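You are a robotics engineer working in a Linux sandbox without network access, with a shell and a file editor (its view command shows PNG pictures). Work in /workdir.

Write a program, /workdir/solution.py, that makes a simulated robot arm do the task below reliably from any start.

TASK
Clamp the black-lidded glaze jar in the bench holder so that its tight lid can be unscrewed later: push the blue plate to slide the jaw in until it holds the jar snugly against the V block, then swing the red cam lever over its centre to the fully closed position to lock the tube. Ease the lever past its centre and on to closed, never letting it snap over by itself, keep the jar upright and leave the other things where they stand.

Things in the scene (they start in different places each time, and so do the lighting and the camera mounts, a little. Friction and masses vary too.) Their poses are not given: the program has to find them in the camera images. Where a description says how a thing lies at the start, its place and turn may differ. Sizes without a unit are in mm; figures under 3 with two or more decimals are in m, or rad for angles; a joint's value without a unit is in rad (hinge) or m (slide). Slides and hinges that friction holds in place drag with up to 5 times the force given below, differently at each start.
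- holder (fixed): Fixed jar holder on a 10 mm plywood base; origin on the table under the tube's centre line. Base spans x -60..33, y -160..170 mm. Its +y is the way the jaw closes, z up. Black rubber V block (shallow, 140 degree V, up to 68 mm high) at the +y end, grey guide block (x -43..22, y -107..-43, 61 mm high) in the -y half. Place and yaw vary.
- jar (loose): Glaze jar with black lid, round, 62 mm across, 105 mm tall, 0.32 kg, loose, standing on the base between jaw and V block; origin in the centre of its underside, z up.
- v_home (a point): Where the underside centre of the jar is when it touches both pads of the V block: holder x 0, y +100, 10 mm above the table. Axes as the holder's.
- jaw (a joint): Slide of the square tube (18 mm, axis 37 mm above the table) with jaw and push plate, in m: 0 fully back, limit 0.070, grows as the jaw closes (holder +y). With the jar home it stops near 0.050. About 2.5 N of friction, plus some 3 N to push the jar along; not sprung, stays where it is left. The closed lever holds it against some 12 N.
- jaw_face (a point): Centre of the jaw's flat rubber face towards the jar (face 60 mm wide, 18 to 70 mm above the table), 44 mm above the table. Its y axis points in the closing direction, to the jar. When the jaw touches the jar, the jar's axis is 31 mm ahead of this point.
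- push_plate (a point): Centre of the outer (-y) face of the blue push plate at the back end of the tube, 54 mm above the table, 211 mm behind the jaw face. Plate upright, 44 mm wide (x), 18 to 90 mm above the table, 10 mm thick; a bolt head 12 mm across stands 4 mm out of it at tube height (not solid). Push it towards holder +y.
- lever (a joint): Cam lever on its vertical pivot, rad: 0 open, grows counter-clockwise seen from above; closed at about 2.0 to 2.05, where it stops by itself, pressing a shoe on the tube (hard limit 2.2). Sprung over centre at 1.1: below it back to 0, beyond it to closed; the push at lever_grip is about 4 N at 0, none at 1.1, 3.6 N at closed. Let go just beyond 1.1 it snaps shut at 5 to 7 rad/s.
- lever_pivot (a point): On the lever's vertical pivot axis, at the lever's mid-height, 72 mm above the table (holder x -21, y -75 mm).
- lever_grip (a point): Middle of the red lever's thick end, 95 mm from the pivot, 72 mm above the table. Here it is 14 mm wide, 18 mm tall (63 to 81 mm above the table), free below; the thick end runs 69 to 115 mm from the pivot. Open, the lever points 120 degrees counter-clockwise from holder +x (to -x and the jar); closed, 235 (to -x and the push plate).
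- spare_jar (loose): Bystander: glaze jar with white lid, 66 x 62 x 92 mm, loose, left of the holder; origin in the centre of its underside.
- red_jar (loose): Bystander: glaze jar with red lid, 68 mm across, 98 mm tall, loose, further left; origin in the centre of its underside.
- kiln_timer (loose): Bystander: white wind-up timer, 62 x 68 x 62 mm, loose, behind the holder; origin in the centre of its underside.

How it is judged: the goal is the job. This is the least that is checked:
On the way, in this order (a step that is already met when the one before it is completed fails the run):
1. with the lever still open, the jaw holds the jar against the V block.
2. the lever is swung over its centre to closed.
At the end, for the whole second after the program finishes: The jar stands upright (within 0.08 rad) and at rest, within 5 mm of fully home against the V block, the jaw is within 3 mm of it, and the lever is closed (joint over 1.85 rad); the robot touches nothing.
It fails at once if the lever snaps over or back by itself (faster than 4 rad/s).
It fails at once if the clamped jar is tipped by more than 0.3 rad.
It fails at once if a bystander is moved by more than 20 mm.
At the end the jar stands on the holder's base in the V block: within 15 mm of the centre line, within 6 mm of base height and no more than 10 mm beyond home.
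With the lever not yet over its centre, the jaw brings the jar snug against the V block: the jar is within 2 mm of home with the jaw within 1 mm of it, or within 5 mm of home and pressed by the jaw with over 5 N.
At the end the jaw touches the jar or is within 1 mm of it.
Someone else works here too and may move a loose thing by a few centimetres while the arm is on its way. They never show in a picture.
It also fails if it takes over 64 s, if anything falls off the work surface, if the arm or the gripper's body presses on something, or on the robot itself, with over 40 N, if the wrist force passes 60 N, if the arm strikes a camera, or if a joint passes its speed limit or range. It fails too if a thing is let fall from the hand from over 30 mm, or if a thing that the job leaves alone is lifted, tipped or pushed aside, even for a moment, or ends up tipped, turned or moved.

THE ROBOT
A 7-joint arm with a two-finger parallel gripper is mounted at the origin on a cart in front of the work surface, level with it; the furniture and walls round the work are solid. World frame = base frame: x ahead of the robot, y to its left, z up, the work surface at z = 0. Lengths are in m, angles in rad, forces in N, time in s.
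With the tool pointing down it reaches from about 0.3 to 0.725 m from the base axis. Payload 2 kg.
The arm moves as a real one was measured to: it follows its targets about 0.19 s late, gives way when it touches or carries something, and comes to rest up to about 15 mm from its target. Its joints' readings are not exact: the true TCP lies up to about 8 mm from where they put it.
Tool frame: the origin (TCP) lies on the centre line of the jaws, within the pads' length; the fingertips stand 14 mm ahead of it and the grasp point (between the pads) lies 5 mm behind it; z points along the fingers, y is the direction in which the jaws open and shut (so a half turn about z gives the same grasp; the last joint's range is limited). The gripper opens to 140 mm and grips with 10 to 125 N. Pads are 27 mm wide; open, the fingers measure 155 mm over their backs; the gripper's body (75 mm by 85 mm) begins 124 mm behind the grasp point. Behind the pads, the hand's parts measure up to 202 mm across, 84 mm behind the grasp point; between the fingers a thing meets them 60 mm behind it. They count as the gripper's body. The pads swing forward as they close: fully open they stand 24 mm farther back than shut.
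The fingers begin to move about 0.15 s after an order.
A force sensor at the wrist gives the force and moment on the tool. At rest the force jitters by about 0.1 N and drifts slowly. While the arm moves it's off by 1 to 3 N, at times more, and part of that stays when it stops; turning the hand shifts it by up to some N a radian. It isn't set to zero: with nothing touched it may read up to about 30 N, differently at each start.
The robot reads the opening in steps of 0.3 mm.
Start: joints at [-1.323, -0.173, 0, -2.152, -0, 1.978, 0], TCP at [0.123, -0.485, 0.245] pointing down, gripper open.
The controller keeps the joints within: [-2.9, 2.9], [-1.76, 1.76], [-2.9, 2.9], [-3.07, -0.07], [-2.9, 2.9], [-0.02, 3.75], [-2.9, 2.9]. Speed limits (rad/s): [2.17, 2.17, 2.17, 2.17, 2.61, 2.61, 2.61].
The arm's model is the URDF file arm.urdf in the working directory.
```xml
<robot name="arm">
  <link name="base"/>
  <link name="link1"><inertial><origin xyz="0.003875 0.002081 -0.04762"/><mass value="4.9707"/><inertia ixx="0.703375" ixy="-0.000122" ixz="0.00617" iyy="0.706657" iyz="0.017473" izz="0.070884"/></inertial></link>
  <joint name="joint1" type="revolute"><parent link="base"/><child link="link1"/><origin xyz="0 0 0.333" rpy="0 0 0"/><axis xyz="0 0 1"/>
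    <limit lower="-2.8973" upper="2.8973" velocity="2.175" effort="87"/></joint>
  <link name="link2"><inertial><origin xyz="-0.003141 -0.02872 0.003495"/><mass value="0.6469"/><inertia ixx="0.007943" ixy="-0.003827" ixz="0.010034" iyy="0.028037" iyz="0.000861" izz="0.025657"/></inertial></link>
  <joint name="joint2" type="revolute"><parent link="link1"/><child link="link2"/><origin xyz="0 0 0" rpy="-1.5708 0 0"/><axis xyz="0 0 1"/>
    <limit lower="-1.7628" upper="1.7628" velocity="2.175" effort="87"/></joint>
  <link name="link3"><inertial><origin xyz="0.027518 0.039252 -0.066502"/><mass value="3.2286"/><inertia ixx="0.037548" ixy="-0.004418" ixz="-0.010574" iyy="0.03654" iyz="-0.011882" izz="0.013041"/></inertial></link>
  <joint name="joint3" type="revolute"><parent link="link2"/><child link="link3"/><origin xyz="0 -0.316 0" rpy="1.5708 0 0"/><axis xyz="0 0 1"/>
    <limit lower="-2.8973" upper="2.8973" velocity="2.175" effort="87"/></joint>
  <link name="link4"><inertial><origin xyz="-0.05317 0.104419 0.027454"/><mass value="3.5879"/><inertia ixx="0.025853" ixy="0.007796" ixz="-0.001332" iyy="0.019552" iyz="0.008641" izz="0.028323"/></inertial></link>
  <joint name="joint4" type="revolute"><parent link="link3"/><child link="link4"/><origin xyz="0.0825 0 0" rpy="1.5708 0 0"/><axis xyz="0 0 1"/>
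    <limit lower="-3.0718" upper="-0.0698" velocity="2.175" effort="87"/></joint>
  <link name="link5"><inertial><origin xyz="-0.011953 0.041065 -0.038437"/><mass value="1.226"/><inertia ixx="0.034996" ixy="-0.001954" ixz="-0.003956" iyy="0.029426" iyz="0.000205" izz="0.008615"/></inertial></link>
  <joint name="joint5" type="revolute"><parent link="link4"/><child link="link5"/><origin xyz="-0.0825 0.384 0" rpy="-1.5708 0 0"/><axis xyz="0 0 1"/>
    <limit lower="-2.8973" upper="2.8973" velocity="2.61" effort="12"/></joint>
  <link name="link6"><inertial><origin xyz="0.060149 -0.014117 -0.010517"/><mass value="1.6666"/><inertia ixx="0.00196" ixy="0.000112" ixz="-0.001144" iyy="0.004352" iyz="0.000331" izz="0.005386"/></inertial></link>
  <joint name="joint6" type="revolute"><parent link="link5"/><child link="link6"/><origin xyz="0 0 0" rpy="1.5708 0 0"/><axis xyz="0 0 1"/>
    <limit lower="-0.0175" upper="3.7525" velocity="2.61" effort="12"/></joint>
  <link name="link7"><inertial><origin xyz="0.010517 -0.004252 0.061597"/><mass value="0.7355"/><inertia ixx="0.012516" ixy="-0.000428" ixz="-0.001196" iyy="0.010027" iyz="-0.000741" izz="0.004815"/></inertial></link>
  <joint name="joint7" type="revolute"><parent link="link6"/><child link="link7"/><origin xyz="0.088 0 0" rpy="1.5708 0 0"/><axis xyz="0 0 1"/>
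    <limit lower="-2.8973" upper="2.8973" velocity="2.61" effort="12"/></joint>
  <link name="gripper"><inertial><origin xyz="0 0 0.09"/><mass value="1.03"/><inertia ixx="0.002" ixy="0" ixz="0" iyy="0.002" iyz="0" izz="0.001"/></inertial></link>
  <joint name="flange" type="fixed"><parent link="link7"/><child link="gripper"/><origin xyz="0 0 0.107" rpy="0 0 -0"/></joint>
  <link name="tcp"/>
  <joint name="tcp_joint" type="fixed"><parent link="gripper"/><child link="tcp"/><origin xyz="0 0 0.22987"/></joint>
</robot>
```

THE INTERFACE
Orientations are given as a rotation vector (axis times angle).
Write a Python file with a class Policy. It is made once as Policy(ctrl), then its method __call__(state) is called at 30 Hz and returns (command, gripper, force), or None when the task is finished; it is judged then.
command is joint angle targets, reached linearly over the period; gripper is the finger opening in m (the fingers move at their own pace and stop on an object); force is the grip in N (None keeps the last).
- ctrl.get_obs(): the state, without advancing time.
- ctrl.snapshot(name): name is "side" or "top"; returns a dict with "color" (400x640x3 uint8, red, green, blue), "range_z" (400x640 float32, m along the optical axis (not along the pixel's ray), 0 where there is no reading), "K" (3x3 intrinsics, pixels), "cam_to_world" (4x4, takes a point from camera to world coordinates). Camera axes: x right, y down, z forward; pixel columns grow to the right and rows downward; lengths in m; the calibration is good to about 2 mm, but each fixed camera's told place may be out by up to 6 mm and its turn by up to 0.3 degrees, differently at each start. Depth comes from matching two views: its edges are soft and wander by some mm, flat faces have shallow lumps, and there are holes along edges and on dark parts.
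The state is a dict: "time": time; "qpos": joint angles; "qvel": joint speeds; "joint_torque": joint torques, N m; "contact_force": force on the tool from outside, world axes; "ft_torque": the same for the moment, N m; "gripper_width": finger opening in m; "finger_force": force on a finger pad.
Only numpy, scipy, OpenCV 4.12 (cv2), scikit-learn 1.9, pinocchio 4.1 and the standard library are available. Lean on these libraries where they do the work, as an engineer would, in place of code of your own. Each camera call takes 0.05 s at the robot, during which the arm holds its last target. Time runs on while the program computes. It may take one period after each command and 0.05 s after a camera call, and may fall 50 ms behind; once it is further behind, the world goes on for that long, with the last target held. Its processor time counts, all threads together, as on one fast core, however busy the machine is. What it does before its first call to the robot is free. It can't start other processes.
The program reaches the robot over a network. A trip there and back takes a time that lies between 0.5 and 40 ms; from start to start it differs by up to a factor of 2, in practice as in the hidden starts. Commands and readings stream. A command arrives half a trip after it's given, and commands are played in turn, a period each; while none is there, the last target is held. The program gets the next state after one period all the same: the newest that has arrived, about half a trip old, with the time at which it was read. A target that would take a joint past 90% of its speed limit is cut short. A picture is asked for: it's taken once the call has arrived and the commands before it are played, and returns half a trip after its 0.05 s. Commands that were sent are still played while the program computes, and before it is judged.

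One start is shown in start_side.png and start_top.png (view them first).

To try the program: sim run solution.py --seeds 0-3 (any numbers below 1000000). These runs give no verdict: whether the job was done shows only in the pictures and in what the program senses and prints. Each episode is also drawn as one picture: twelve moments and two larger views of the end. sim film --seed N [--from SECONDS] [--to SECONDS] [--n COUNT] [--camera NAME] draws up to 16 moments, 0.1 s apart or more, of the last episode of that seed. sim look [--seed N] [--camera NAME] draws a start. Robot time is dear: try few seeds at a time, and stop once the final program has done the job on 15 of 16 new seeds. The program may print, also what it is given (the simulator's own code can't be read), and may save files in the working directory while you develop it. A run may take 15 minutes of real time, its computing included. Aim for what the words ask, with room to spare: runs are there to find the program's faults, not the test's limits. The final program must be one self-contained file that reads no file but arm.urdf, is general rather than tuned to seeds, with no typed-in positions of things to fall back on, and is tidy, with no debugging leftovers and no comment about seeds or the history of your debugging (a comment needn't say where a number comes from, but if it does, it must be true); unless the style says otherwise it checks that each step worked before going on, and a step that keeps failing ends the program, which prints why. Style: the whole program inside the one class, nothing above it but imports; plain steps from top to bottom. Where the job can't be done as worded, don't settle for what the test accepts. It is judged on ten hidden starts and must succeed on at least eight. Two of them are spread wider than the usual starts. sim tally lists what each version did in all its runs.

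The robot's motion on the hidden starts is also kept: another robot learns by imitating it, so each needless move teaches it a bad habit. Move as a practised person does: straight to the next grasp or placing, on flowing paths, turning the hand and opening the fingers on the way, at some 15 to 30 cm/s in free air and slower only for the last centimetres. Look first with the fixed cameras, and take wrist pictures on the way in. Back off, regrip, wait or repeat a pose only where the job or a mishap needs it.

View /workdir/start_side.png

View /workdir/start_top.png

```bash
cd /workdir; ls -la; sim --help; sim run --help; sim look --help; sim film --help; nproc; python -V
```

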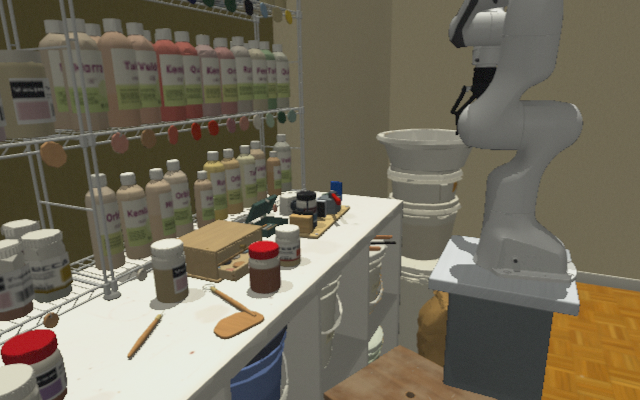

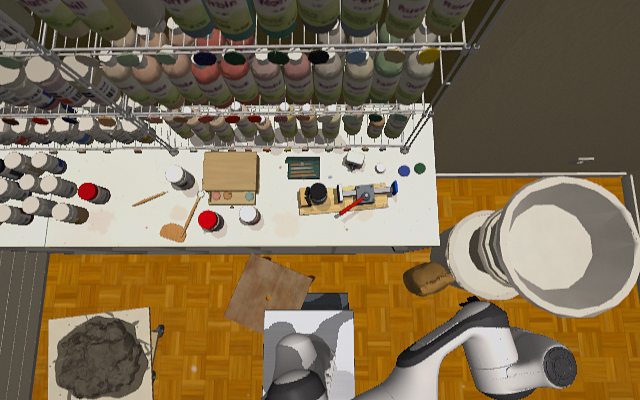

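```text
total 804
drwxr-xr-x  3 agent agent   4096 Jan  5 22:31 .
drwxr-xr-x 23 root  root    4096 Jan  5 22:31 ..
-rw-r--r--  1 agent agent   3564 Jan  1  1970 arm.urdf
drwxr-xr-x  2 agent agent   4096 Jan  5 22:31 pics
-rw-r--r--  1 agent agent 376454 Jan  1  1970 start_side.png
-rw-r--r--  1 agent agent 426074 Jan  1  1970 start_top.png
usage: sim [-h] {run,look,film,tally} ...

positional arguments:
  {run,look,film,tally}

options:
  -h, --help            show this help message and exit
usage: sim run [-h] [--seeds SEEDS] [--film] program

positional arguments:
  program

options:
  -h, --help     show this help message and exit
  --seeds SEEDS
  --film
usage: sim look [-h] [--seed SEED] [--camera CAMERA]

options:
  -h, --help       show this help message and exit
  --seed SEED
  --camera CAMERA
usage: sim film [-h] [--seed SEED] [--from START] [--to STOP] [--n N]
                [--camera CAMERA]

options:
  -h, --help       show this help message and exit
  --seed SEED
  --from START
  --to STOP
  --n N
  --camera CAMERA
4
Python 3.13.15
```

```bash
cd /workdir; mkdir -p data; cat > probe.py <<'E'
import numpy as np, pickle, glob
class Policy:
    def __init__(s, ctrl):
        s.c=ctrl
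    def __call__(s, st):
        d={n:s.c.snapshot(n) for n in ("top","side")}
        d['top2']=s.c.snapshot('top')
        d['st']=st
        k=int(abs(d['top']['cam_to_world'][0,3])*1e6)
        pickle.dump(d,open(f'data/s{k}.pkl','wb'))
        print(k,st,d['top']['K'],d['top']['cam_to_world'],d['side']['K'],d['side']['cam_to_world'])
        return None
E
time sim run probe.py --seeds 0-7 | head -120; ls data pics
```

```text
seed 0: ran (1.55 s)
  peaks (forces smoothed over 0.04 s; joint_speed as a share of its limit): {'wrist_N': 0.04, 'joint_speed': 0.0}
  printed:
    297529 {'time': 0.0, 'qpos': array([-1.32300204e+00, -1.73304714e-01,  3.70321496e-06, -2.15264044e+00,
            4.00651880e-09,  1.97833505e+00,  3.62036037e-06]), 'qvel': array([-5.54284575e-04, -2.49379722e-05, -4.52069233e-04, -1.17653811e-04,
            1.05708748e-04,  5.70302059e-04,  1.98651784e-04]), 'joint_torque': array([ -0.03463893, -25.6360866 ,  -0.15721611,  23.99881616,
             0.64454399,   2.57680368,   0.0492352 ]), 'contact_force': array([  8.90791895,  17.26384595, -28.92605197]), 'ft_torque': array([ 0.57630304, -0.02083843,  0.16221698]), 'finger_force': 0.0, 'gripper_width': 0.13992} [[372.15423078   0.         317.48384295]
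     [  0.         372.15423078 200.07509578]
     [  0.           0.           1.        ]] [[ 0.00257628 -0.98135404  0.19219158  0.29752949]
     [-0.9999938  -0.00298969 -0.00186105 -0.02984205]
     [ 0.00240094 -0.19218559 -0.98135566  1.36261584]
     [ 0.          0.          0.          1.        ]] [[434.9783698    0.         314.91431178]
     [  0.         434.9783698  199.75520941]
     [  0.           0.           1.        ]] [[-0.90159675 -0.10727243  0.41906553 -0.02888157]
     [-0.43232452  0.2565779  -0.86444392  1.09476788]
     [-0.01479195 -0.96055214 -0.2777063   0.44108986]
     [ 0.          0.          0.          1.        ]]
seed 1: ran (1.56 s)
  peaks (forces smoothed over 0.04 s; joint_speed as a share of its limit): {'wrist_N': 0.04, 'joint_speed': 0.0}
  printed:
    297305 {'time': 0.0, 'qpos': array([-1.32299964e+00, -1.73302521e-01,  3.65476400e-07, -2.15264283e+00,
            6.80098344e-07,  1.97834138e+00, -1.11026973e-06]), 'qvel': array([-0.00046641,  0.00019822,  0.00069438,  0.00040219,  0.00018114,
            0.00011418,  0.00037081]), 'joint_torque': array([ -0.02976124, -25.59979198,  -0.13976796,  24.04202084,
             0.67687478,   2.59074336,   0.04866692]), 'contact_force': array([  2.6103317 , -16.35629533,  -7.45622613]), 'ft_torque': array([ 0.04093227, -0.02996021,  0.05579707]), 'finger_force': 0.0, 'gripper_width': 0.13992} [[372.15423078   0.         317.48384295]
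     [  0.         372.15423078 200.07509578]
     [  0.           0.           1.        ]] [[-0.01905082 -0.98559055  0.16807238  0.29730572]
     [-0.9998124   0.01819147 -0.00665136 -0.04053265]
     [ 0.00349803 -0.16816757 -0.98575222  1.35813209]
     [ 0.          0.          0.          1.        ]] [[434.9783698    0.         314.91431178]
     [  0.         434.9783698  199.75520941]
     [  0.           0.           1.        ]] [[-0.90910363 -0.11792576  0.39952986 -0.01129926]
     [-0.41650049  0.27483727 -0.86659784  1.09975948]
     [-0.00761149 -0.95423162 -0.29897169  0.46429243]
     [ 0.          0.          0.          1.        ]]
seed 2: ran (1.53 s)
  peaks (forces smoothed over 0.04 s; joint_speed as a share of its limit): {'wrist_N': 0.04, 'joint_speed': 0.0}
  printed:
    283577 {'time': 0.0, 'qpos': array([-1.32299642e+00, -1.73302439e-01,  1.90478197e-06, -2.15264067e+00,
           -1.92380850e-06,  1.97834330e+00,  4.84754497e-07]), 'qvel': array([ 0.0004212 ,  0.00043798,  0.0004057 , -0.00055573,  0.00010696,
           -0.00019243,  0.00018506]), 'joint_torque': array([-3.52936947e-02, -2.56331063e+01, -1.94013142e-01,  2.39984203e+01,
            6.54487291e-01,  2.57926695e+00,  9.97682360e-03]), 'contact_force': array([ -0.66474516,  -6.31649119, -24.79645555]), 'ft_torque': array([ 0.11380033, -0.37489887,  0.09051449]), 'finger_force': 0.0, 'gripper_width': 0.13992} [[372.15423078   0.         317.48384295]
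     [  0.         372.15423078 200.07509578]
     [  0.           0.           1.        ]] [[-0.02896671 -0.98184953  0.18743645  0.28357764]
     [-0.99954595  0.03000809  0.0027202  -0.04805721]
     [-0.00829544 -0.18727255 -0.98227297  1.38700106]
     [ 0.          0.          0.          1.        ]] [[434.9783698    0.         314.91431178]
     [  0.         434.9783698  199.75520941]
     [  0.           0.           1.        ]] [[-0.89890402 -0.10437233  0.42553258 -0.00622019]
     [-0.43742999  0.26926707 -0.85799199  1.09470683]
     [-0.02503129 -0.95739316 -0.28770084  0.4593795 ]
     [ 0.          0.          0.          1.        ]]
seed 3: ran (1.55 s)
  peaks (forces smoothed over 0.04 s; joint_speed as a share of its limit): {'wrist_N': 0.04, 'joint_speed': 0.0}
  printed:
    298827 {'time': 0.0, 'qpos': array([-1.32299874e+00, -1.73302870e-01, -4.85681275e-07, -2.15264094e+00,
            3.90129285e-06,  1.97834012e+00,  1.23944569e-06]), 'qvel': array([ 1.07541438e-04,  5.56571630e-04, -7.29960383e-05, -4.15821956e-04,
           -1.84167427e-04, -7.07558937e-04,  1.06696174e-04]), 'joint_torque': array([ 1.55480683e-03, -2.56176073e+01, -1.75064120e-01,  2.39652741e+01,
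            6.53543697e-01,  2.60033326e+00,  5.62417619e-02]), 'contact_force': array([ 8.11767102, -0.08385501,  0.65805433]), 'ft_torque': array([-0.00982454, -0.10981344,  0.05805676]), 'finger_force': 0.0, 'gripper_width': 0.13992} [[372.15423078   0.         317.48384295]
     [  0.         372.15423078 200.07509578]
     [  0.           0.           1.        ]] [[-0.01231854 -0.98448233  0.17505085  0.29882795]
     [-0.99991171  0.01300049  0.00274952 -0.04848333]
     [-0.0049826  -0.17500152 -0.98455556  1.38191796]
     [ 0.          0.          0.          1.        ]] [[434.9783698    0.         314.91431178]
     [  0.         434.9783698  199.75520941]
     [  0.           0.           1.        ]] [[-0.88810922 -0.15817006  0.43156024 -0.02926758]
     [-0.45878787  0.24816313 -0.85318741  1.0922501 ]
     [ 0.02785137 -0.95571821 -0.29296247  0.45607601]
     [ 0.          0.          0.          1.        ]]
seed 4: ran (1.57 s)
  peaks (forces smoothed over 0.04 s; joint_speed as a share of its limit): {'wrist_N': 0.04, 'joint_speed': 0.0}
  printed:
    299495 {'time': 0.0, 'qpos': array([-1.32299908e+00, -1.73302420e-01,  1.22894089e-06, -2.15263902e+00,
            1.17935000e-06,  1.97833995e+00, -3.95425811e-06]), 'qvel': array([-1.27119193e-04, -4.29168417e-05, -2.30280535e-04,  2.40650092e-05,
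            4.62972740e-05, -4.62307935e-04,  1.05138161e-04]), 'joint_torque': array([-2.22687394e-02, -2.56624797e+01, -1.88327353e-01,  2.40050763e+01,
            6.37032824e-01,  2.62704808e+00,  1.18445607e-03]), 'contact_force': array([-20.14497348,  -1.63829571,  -6.12033189]), 'ft_torque': array([-0.084044  ,  0.54856885,  0.18647748]), 'finger_force': 0.0, 'gripper_width': 0.13992} [[372.15423078   0.         317.48384295]
     [  0.         372.15423078 200.07509578]
     [  0.           0.           1.        ]] [[-0.03245641 -0.98049214  0.19386012  0.29949579]
     [-0.99946884  0.03126996 -0.00917787 -0.04232592]
     [ 0.00293684 -0.19405503 -0.98098625  1.35472983]
     [ 0.          0.          0.          1.        ]] [[434.9783698    0.         314.91431178]
     [  0.         434.9783698  199.75520941]
     [  0.           0.           1.        ]] [[-0.89378425 -0.14861895  0.42315732 -0.02228214]
     [-0.4477936   0.24288184 -0.86051688  1.10102988]
     [ 0.02511188 -0.95860358 -0.28363458  0.46485452]
     [ 0.          0.          0.          1.        ]]
seed 5: ran (1.56 s)
  peaks (forces smoothed over 0.04 s; joint_speed as a share of its limit): {'wrist_N': 0.04, 'joint_speed': 0.0}
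  printed:
    273914 {'time': 0.0, 'qpos': array([-1.32299856e+00, -1.73304958e-01,  6.06618308e-07, -2.15264459e+00,
            1.63400483e-06,  1.97833695e+00, -4.67915029e-06]), 'qvel': array([-2.48115793e-04, -3.08732117e-04,  2.28318167e-04, -1.27021179e-04,
            8.07030991e-05, -1.09981556e-03, -2.43257629e-04]), 'joint_torque': array([-7.13034359e-03, -2.56712951e+01, -1.55062757e-01,  2.39485679e+01,
            6.30483373e-01,  2.57025324e+00,  6.40464817e-02]), 'contact_force': array([  4.00994521, -20.3273521 ,  -3.95313686]), 'ft_torque': array([-1.36284337, -0.13523647, -0.66513925]), 'finger_force': 0.0, 'gripper_width': 0.13992} [[372.15423078   0.         317.48384295]
     [  0.         372.15423078 200.07509578]
     [  0.           0.           1.        ]] [[-0.03799521 -0.97922148  0.19920254  0.27391492]
     [-0.99927237  0.03789712 -0.00430662 -0.04214139]
     [-0.00333207 -0.19922122 -0.97994888  1.38473803]
     [ 0.          0.          0.          1.        ]] [[434.9783698    0.         314.91431178]
     [  0.         434.9783698  199.75520941]
     [  0.           0.           1.        ]] [[-9.05693974e-01 -1.05806985e-01  4.10515904e-01 -3.43434597e-04]
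     [-4.23368835e-01  2.75648432e-01 -8.63004503e-01  1.08956549e+00]
     [-2.18461609e-02 -9.55417618e-01 -2.94448503e-01  4.50172655e-01]
     [ 0.00000000e+00  0.00000000e+00  0.00000000e+00  1.00000000e+00]]
seed 6: ran (1.57 s)
  peaks (forces smoothed over 0.04 s; joint_speed as a share of its limit): {'wrist_N': 0.04, 'joint_speed': 0.0}
  printed:
    281694 {'time': 0.0, 'qpos': array([-1.32300225e+00, -1.73305351e-01,  5.20171926e-07, -2.15264197e+00,
           -2.71919237e-06,  1.97834288e+00, -5.38161517e-07]), 'qvel': array([ 8.62323709e-05, -8.99581146e-05, -1.46167360e-04,  6.85123118e-05,
           -6.18640694e-05, -4.99020479e-04,  1.62044597e-04]), 'joint_torque': array([ 8.51086164e-03, -2.56016727e+01, -1.55667175e-01,  2.40053271e+01,
            6.14445705e-01,  2.59787109e+00,  2.33267220e-02]), 'contact_force': array([-9.07067585, 22.9285366 ,  2.56417093]), 'ft_torque': array([ 0.7191755 ,  0.35285413, -0.61004381]), 'finger_force': 0.0, 'gripper_width': 0.13992} [[372.15423078   0.         317.48384295]
     [  0.         372.15423078 200.07509578]
     [  0.           0.           1.        ]] [[ 2.35621461e-02 -9.82711649e-01  1.83637252e-01  2.81694975e-01]
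     [-9.99722178e-01 -2.30460920e-02  4.94418706e-03 -6.08650462e-02]
     [-6.26589218e-04 -1.83702729e-01 -9.82981645e-01  1.38563617e+00]
     [ 0.00000000e+00  0.00000000e+00  0.00000000e+00  1.00000000e+00]] [[434.9783698    0.         314.91431178]
     [  0.         434.9783698  199.75520941]
     [  0.           0.           1.        ]] [[-8.95114710e-01 -1.33883029e-01  4.25258734e-01 -2.60337025e-02]
     [-4.45835441e-01  2.70179249e-01 -8.53366236e-01  1.08970736e+00]
     [-6.44828738e-04 -9.53456086e-01 -3.01531219e-01  4.65309400e-01]
     [ 0.00000000e+00  0.00000000e+00  0.00000000e+00  1.00000000e+00]]
seed 7: ran (1.57 s)
data:
s273914.pkl
s281694.pkl
s283577.pkl
s297305.pkl
s297529.pkl
s298625.pkl
s298827.pkl
s299495.pkl

pics:

real	0m29.972s
user	0m0.043s
sys	0m0.015s
```

```bash
cd /workdir; cat > viz.py <<'E'
import numpy as np, pickle, glob, cv2
rows=[];rs=[]
def cloud(s):
    z=s['range_z'];v,u=np.indices(z.shape);K=s['K'];T=s['cam_to_world']
    return np.stack([(u-K[0,2])/K[0,0]*z,(v-K[1,2])/K[1,1]*z,z],-1)@T[:3,:3].T+T[:3,3]
for f in sorted(glob.glob('data/s*.pkl')):
    d=pickle.load(open(f,'rb'));s=d['top'];P=cloud(s)
    c=s['color'][140:240,270:430,::-1]
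    h=cv2.applyColorMap(np.clip((P[140:240,270:430,2]+.01)/.14*255,0,255).astype('u1'),cv2.COLORMAP_TURBO);h[s['range_z'][140:240,270:430]==0]=0
    rows.append(cv2.resize(np.hstack([c,h,d['side']['color'][160:260,240:400,::-1]]),None,fx=4,fy=4,interpolation=cv2.INTER_NEAREST))
cv2.imwrite('a.png',np.vstack(rows[:4]));cv2.imwrite('b.png',np.vstack(rows[4:8]))
# height map
im=np.zeros((1000,1400,3),'u1')
pts=np.vstack([cloud(d[n])[d[n]['range_z']>0] for n in('top','side')]);col=np.vstack([d[n]['color'][d[n]['range_z']>0] for n in('top','side')])
m=(pts[:,1]>-.5)&(pts[:,1]<.2)
for p,c in zip(pts[m],col[m]):
    cv2.circle(im,(int((p[0]+.2)*500),int(700-p[2]*500)),1,[int(x) for x in c[::-1]],-1)
o=np.argsort(pts[:,2]);o=o[(pts[o,2]>-.05)&(pts[o,2]<.7)]
for p in pts[o]:
    if abs(p[1]+.3)<.7: cv2.circle(im,(int(900-p[1]*500),int(700-p[0]*500)),1,[int(x) for x in cv2.applyColorMap(np.array([[min(255,(p[2]+.05)*400)]],'u1'),cv2.COLORMAP_TURBO)[0,0]],-1)
for k in range(0,1400,50): cv2.line(im,(k,0),(k,999),(60,60,60)); cv2.line(im,(0,k),(1399,k),(60,60,60))
cv2.imwrite('c.png',im)
E
python viz.py; sim look --seed 0 --camera foo; python -c "import matplotlib"
```

View /workdir/a.png

View /workdir/b.png

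View /workdir/c.png

```text
refused: cameras: side, top
Traceback (most recent call last):
  File "<string>", line 1, in <module>
    import matplotlib
ModuleNotFoundError: No module named 'matplotlib'
```

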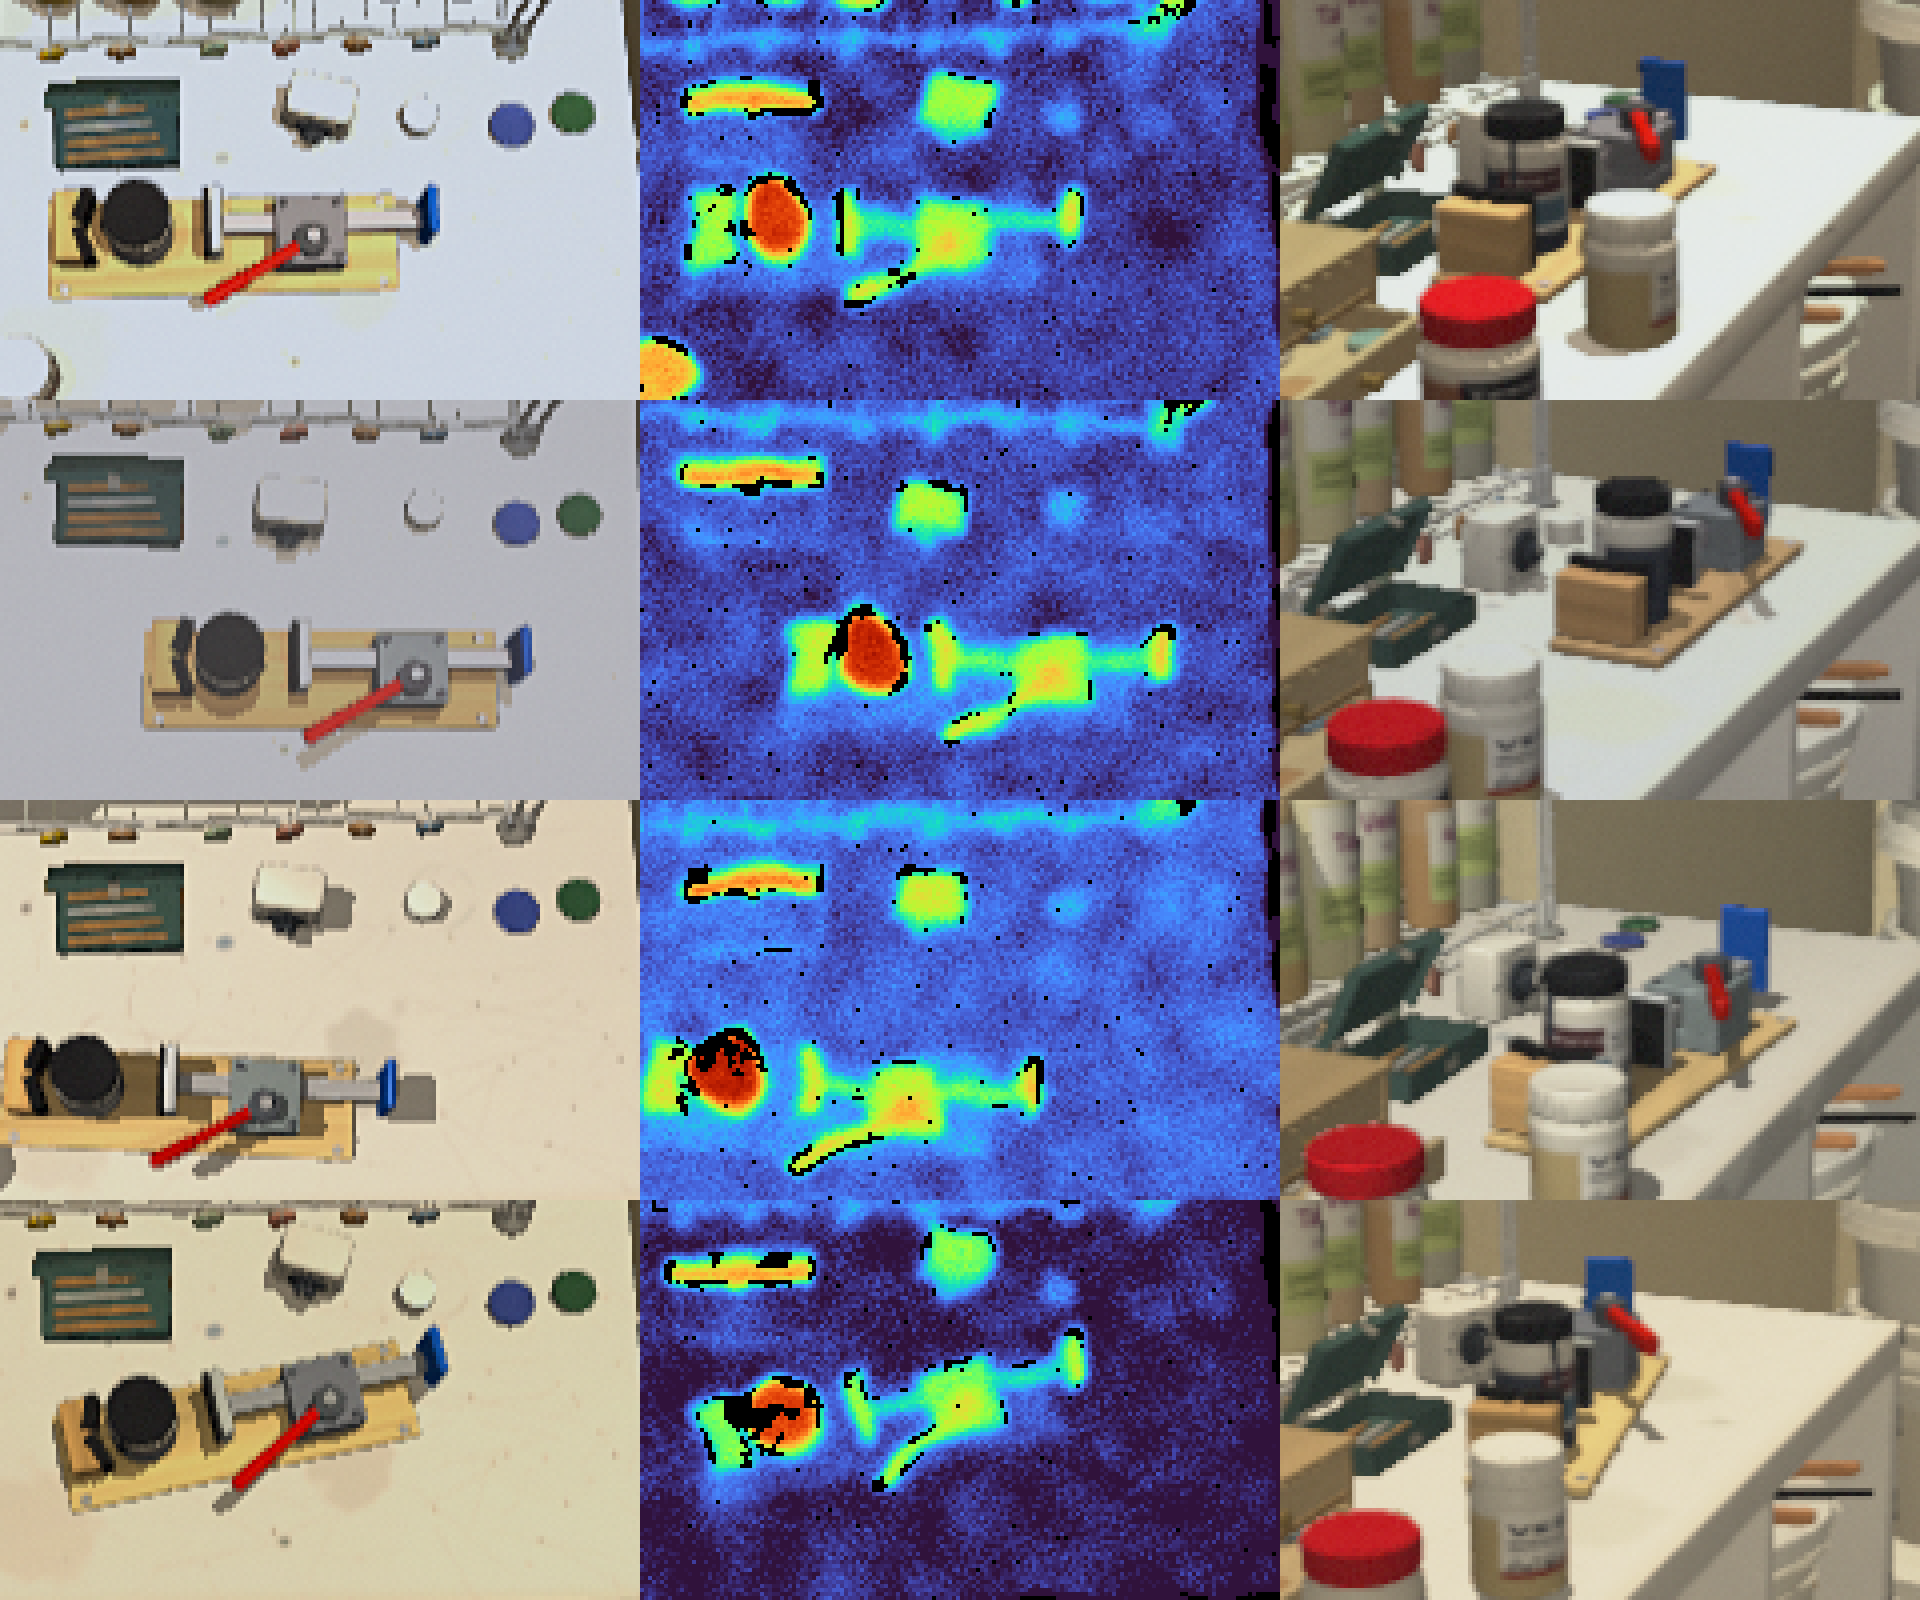

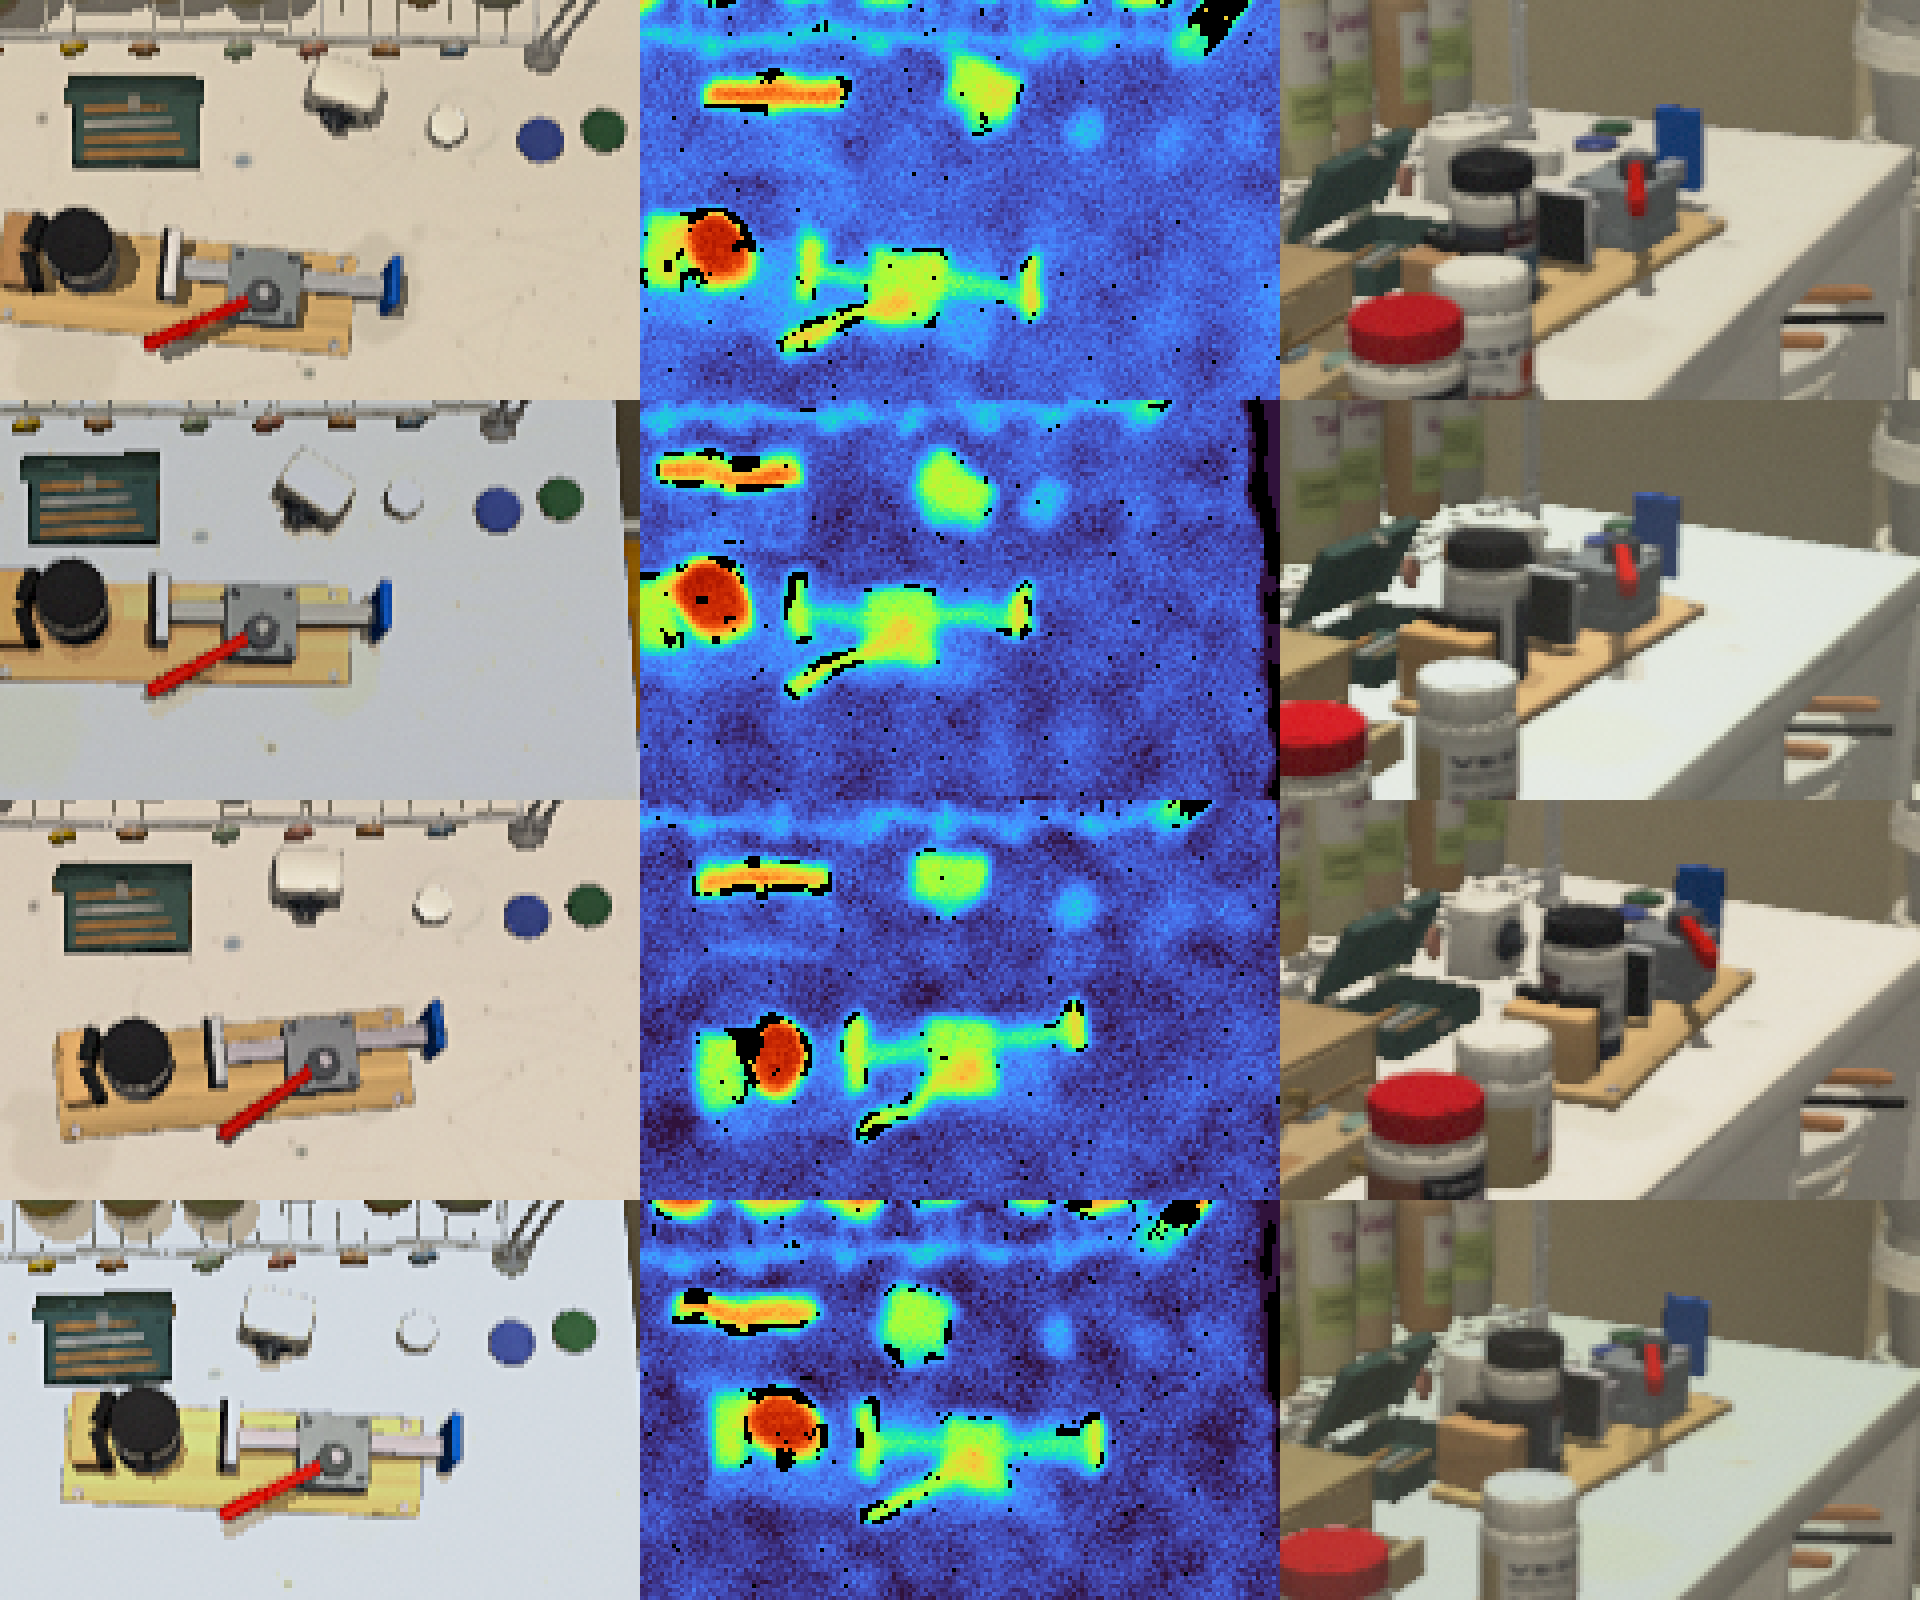

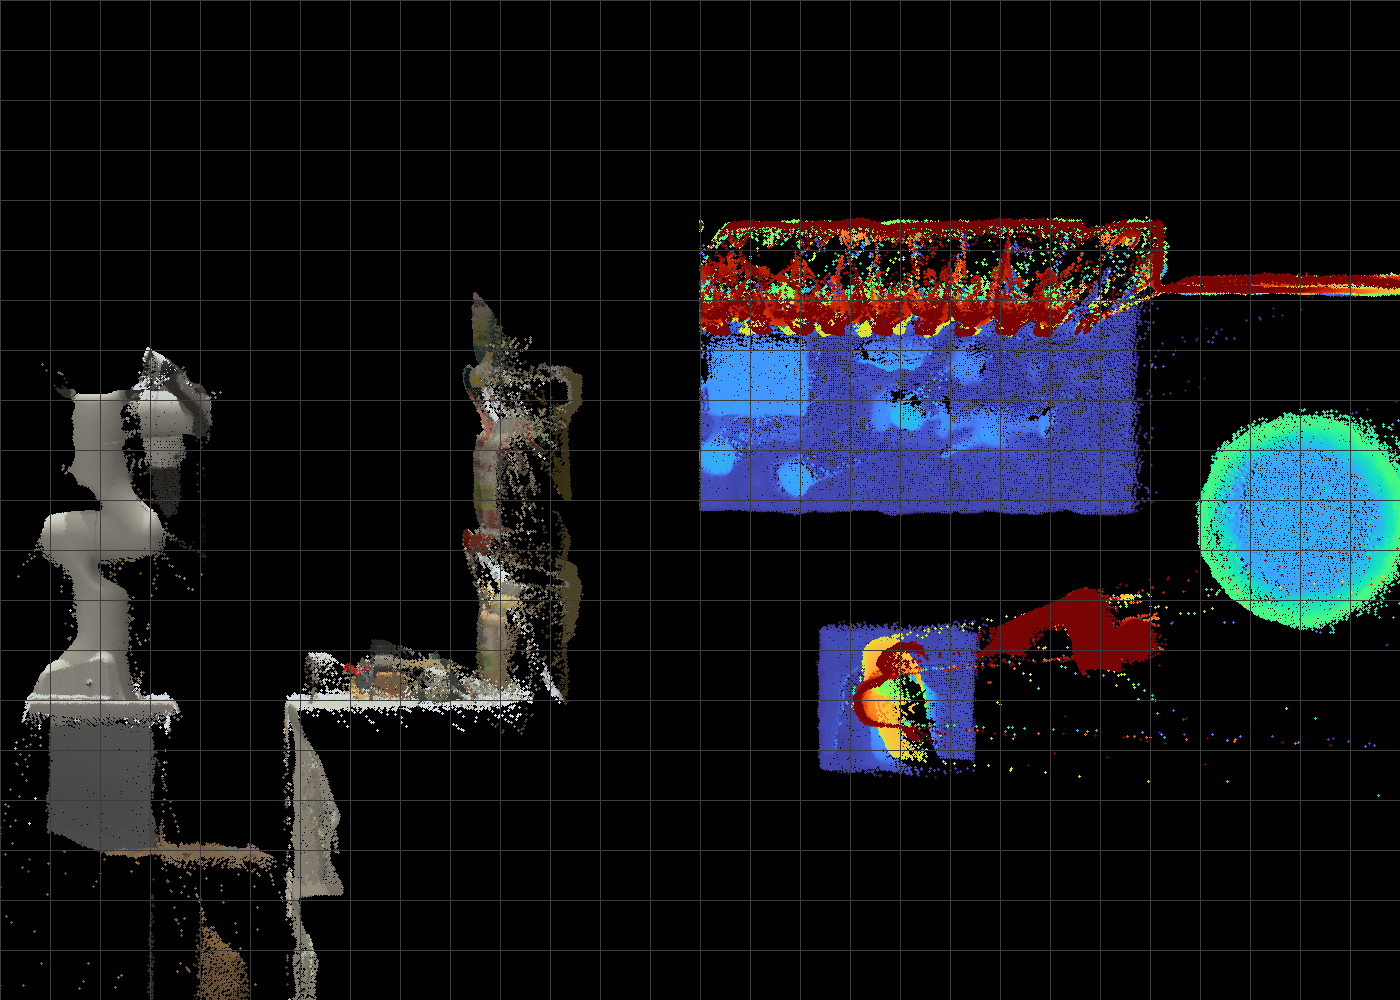

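```bash
cd /workdir; cat > per.py <<'E'
import numpy as np, pickle, glob, cv2
np.set_printoptions(precision=4,suppress=True,linewidth=170)
def onp(s,uv,z):
    T=s['cam_to_world'];r=np.c_[uv,np.ones(len(uv))]@np.linalg.inv(s['K']).T@T[:3,:3].T
    return T[:3,3]+r*((z-T[2,3])/r[:,2:])
def proj(s,P):
    T=s['cam_to_world'];c=(P-T[:3,3])@T[:3,:3]@s['K'].T;return c[...,:2]/c[...,2:]
def cloud(s):
    z=s['range_z'];v,u=np.indices(z.shape);K=s['K'];T=s['cam_to_world']
    return np.stack([(u-K[0,2])/K[0,0]*z,(v-K[1,2])/K[1,1]*z,z],-1)@T[:3,:3].T+T[:3,3]
def masks(s):
    r,g,b=np.moveaxis(s['color'].astype(float),2,0)
    return (r>1.9*g)&(r>1.9*b)&(r>60)&(g-b<.2*r),(b>1.5*r)&(b>1.2*g)&(b-r>25)
def blobs(m,n=12):
    k,l,st,_=cv2.connectedComponentsWithStats(m.astype('u1'))
    return [np.argwhere(l==i)[:,::-1].astype(float) for i in range(1,k) if n<=st[i,4]<1000]
def R(a): return np.array([[np.cos(a),-np.sin(a)],[np.sin(a),np.cos(a)]])
ims=[]
for f in sorted(glob.glob('data/s*.pkl')):
    d=pickle.load(open(f,'rb'));s=d['top'];red,blue=masks(s)
    for b in blobs(red,40):
        p=onp(s,b,.072)[:,:2];c=p.mean(0);w,V=np.linalg.eigh(np.cov(p.T));sz=np.sqrt(12*w)
        if not(.08<sz[1]<.13 and sz[0]<.026):continue
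        for u in(V[:,1],-V[:,1]):
            yaw=np.arctan2(u[1],u[0])-np.radians(120);piv=c-.066*u;o=piv-R(yaw)@[-.021,-.075]
            for bb in blobs(blue):
                pw=onp(s,bb,.054)[:,:2];pl=(pw-o)@R(yaw)
                if np.linalg.norm(pl.mean(0)-[0,-.18])<.04:
                    P=cloud(s);m=(abs(P[...,2])<.018)&(s['range_z']>0);Q=P[m]
                    for _ in range(4):
                        A=np.c_[Q[:,:2]-o,np.ones(len(Q))];k=np.linalg.lstsq(A,Q[:,2])[0];e=Q[:,2]-A@k;Q=Q[abs(e)<2.5*e.std()]
                    sd=d['side'];uv=proj(sd,np.r_[pw.mean(0),.09]);sb=min(blobs(masks(sd)[1]),key=lambda x:np.linalg.norm(x.mean(0)-uv-[0,8]));t=sb[sb[:,1]<sb[:,1].min()+6]
                    print(f,o,round(yaw,3),sz,'plate',pl.mean(0),len(bb),'plane',k,'side px',round(t[:,0].mean()-uv[0],1),round(t[:,1].min()-uv[1],1))
                    X,Y=np.meshgrid(np.arange(.06,-.1,-.0005),np.arange(.2,-.22,-.0005),indexing='ij');row=[]
                    for z in(.01,.081):
                        W=np.dstack([np.dstack([X,Y])@R(yaw).T+o,np.full(X.shape,z)]);uv=proj(s,W).astype('f4')
                        im=cv2.remap(s['color'][...,::-1].copy(),uv[...,0],uv[...,1],cv2.INTER_CUBIC)
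                        px=lambda x,y:(int((.2-y)*2000),int((.06-x)*2000))
                        if z<.02:cv2.rectangle(im,px(.033,.17),px(-.06,-.16),(0,160,0))
                        else: cv2.circle(im,px(-.021,-.075),6,(0,255,0));cv2.circle(im,px(-.021-.0575,-.075+.0996),4,(0,255,0))
                        row.append(im)
                    ims.append(np.hstack(row))
cv2.imwrite('a.png',cv2.resize(np.vstack(ims),None,fx=.75,fy=.75,interpolation=cv2.INTER_AREA))
E
python per.py
```

View /workdir/a.png

```text
data/s273914.pkl [ 0.5643 -0.0839] -0.018 [0.0131 0.0986] plate [ 0.0015 -0.1825] 59 plane [ 0.0057 -0.0003  0.0003] side px -0.7 -0.0
data/s281694.pkl [ 0.5212 -0.1794] 0.021 [0.0124 0.1017] plate [ 0.0059 -0.1789] 32 plane [ 0.0078 -0.0024  0.0018] side px 1.4 -0.2
data/s283577.pkl [ 0.5035 -0.0366] -0.08 [0.0121 0.0999] plate [ 0.0013 -0.1839] 51 plane [0.0044 0.0017 0.0071] side px -1.3 1.9
data/s297305.pkl [ 0.5575 -0.0937] 0.211 [0.0121 0.1041] plate [ 0.0001 -0.1781] 65 plane [ 0.0054  0.0034 -0.0053] side px 0.9 -0.3
data/s297529.pkl [ 0.5332 -0.0237] -0.106 [0.0129 0.0997] plate [ 0.0002 -0.1873] 53 plane [0.0033 0.0005 0.0068] side px -0.1 2.9
data/s298625.pkl [ 0.562  -0.0552] -0.029 [0.013  0.0998] plate [ 0.0025 -0.1834] 59 plane [0.0117 0.0006 0.0031] side px -0.0 0.2
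data/s298827.pkl [ 0.5274 -0.0863] 0.092 [0.013  0.1001] plate [-0.0001 -0.1791] 58 plane [ 0.0056 -0.0035  0.001 ] side px -0.1 -1.5
data/s299495.pkl [ 0.562  -0.1073] -0.08 [0.0128 0.0999] plate [ 0.0008 -0.1785] 56 plane [0.005  0.0009 0.0005] side px -2.4 0.8
```

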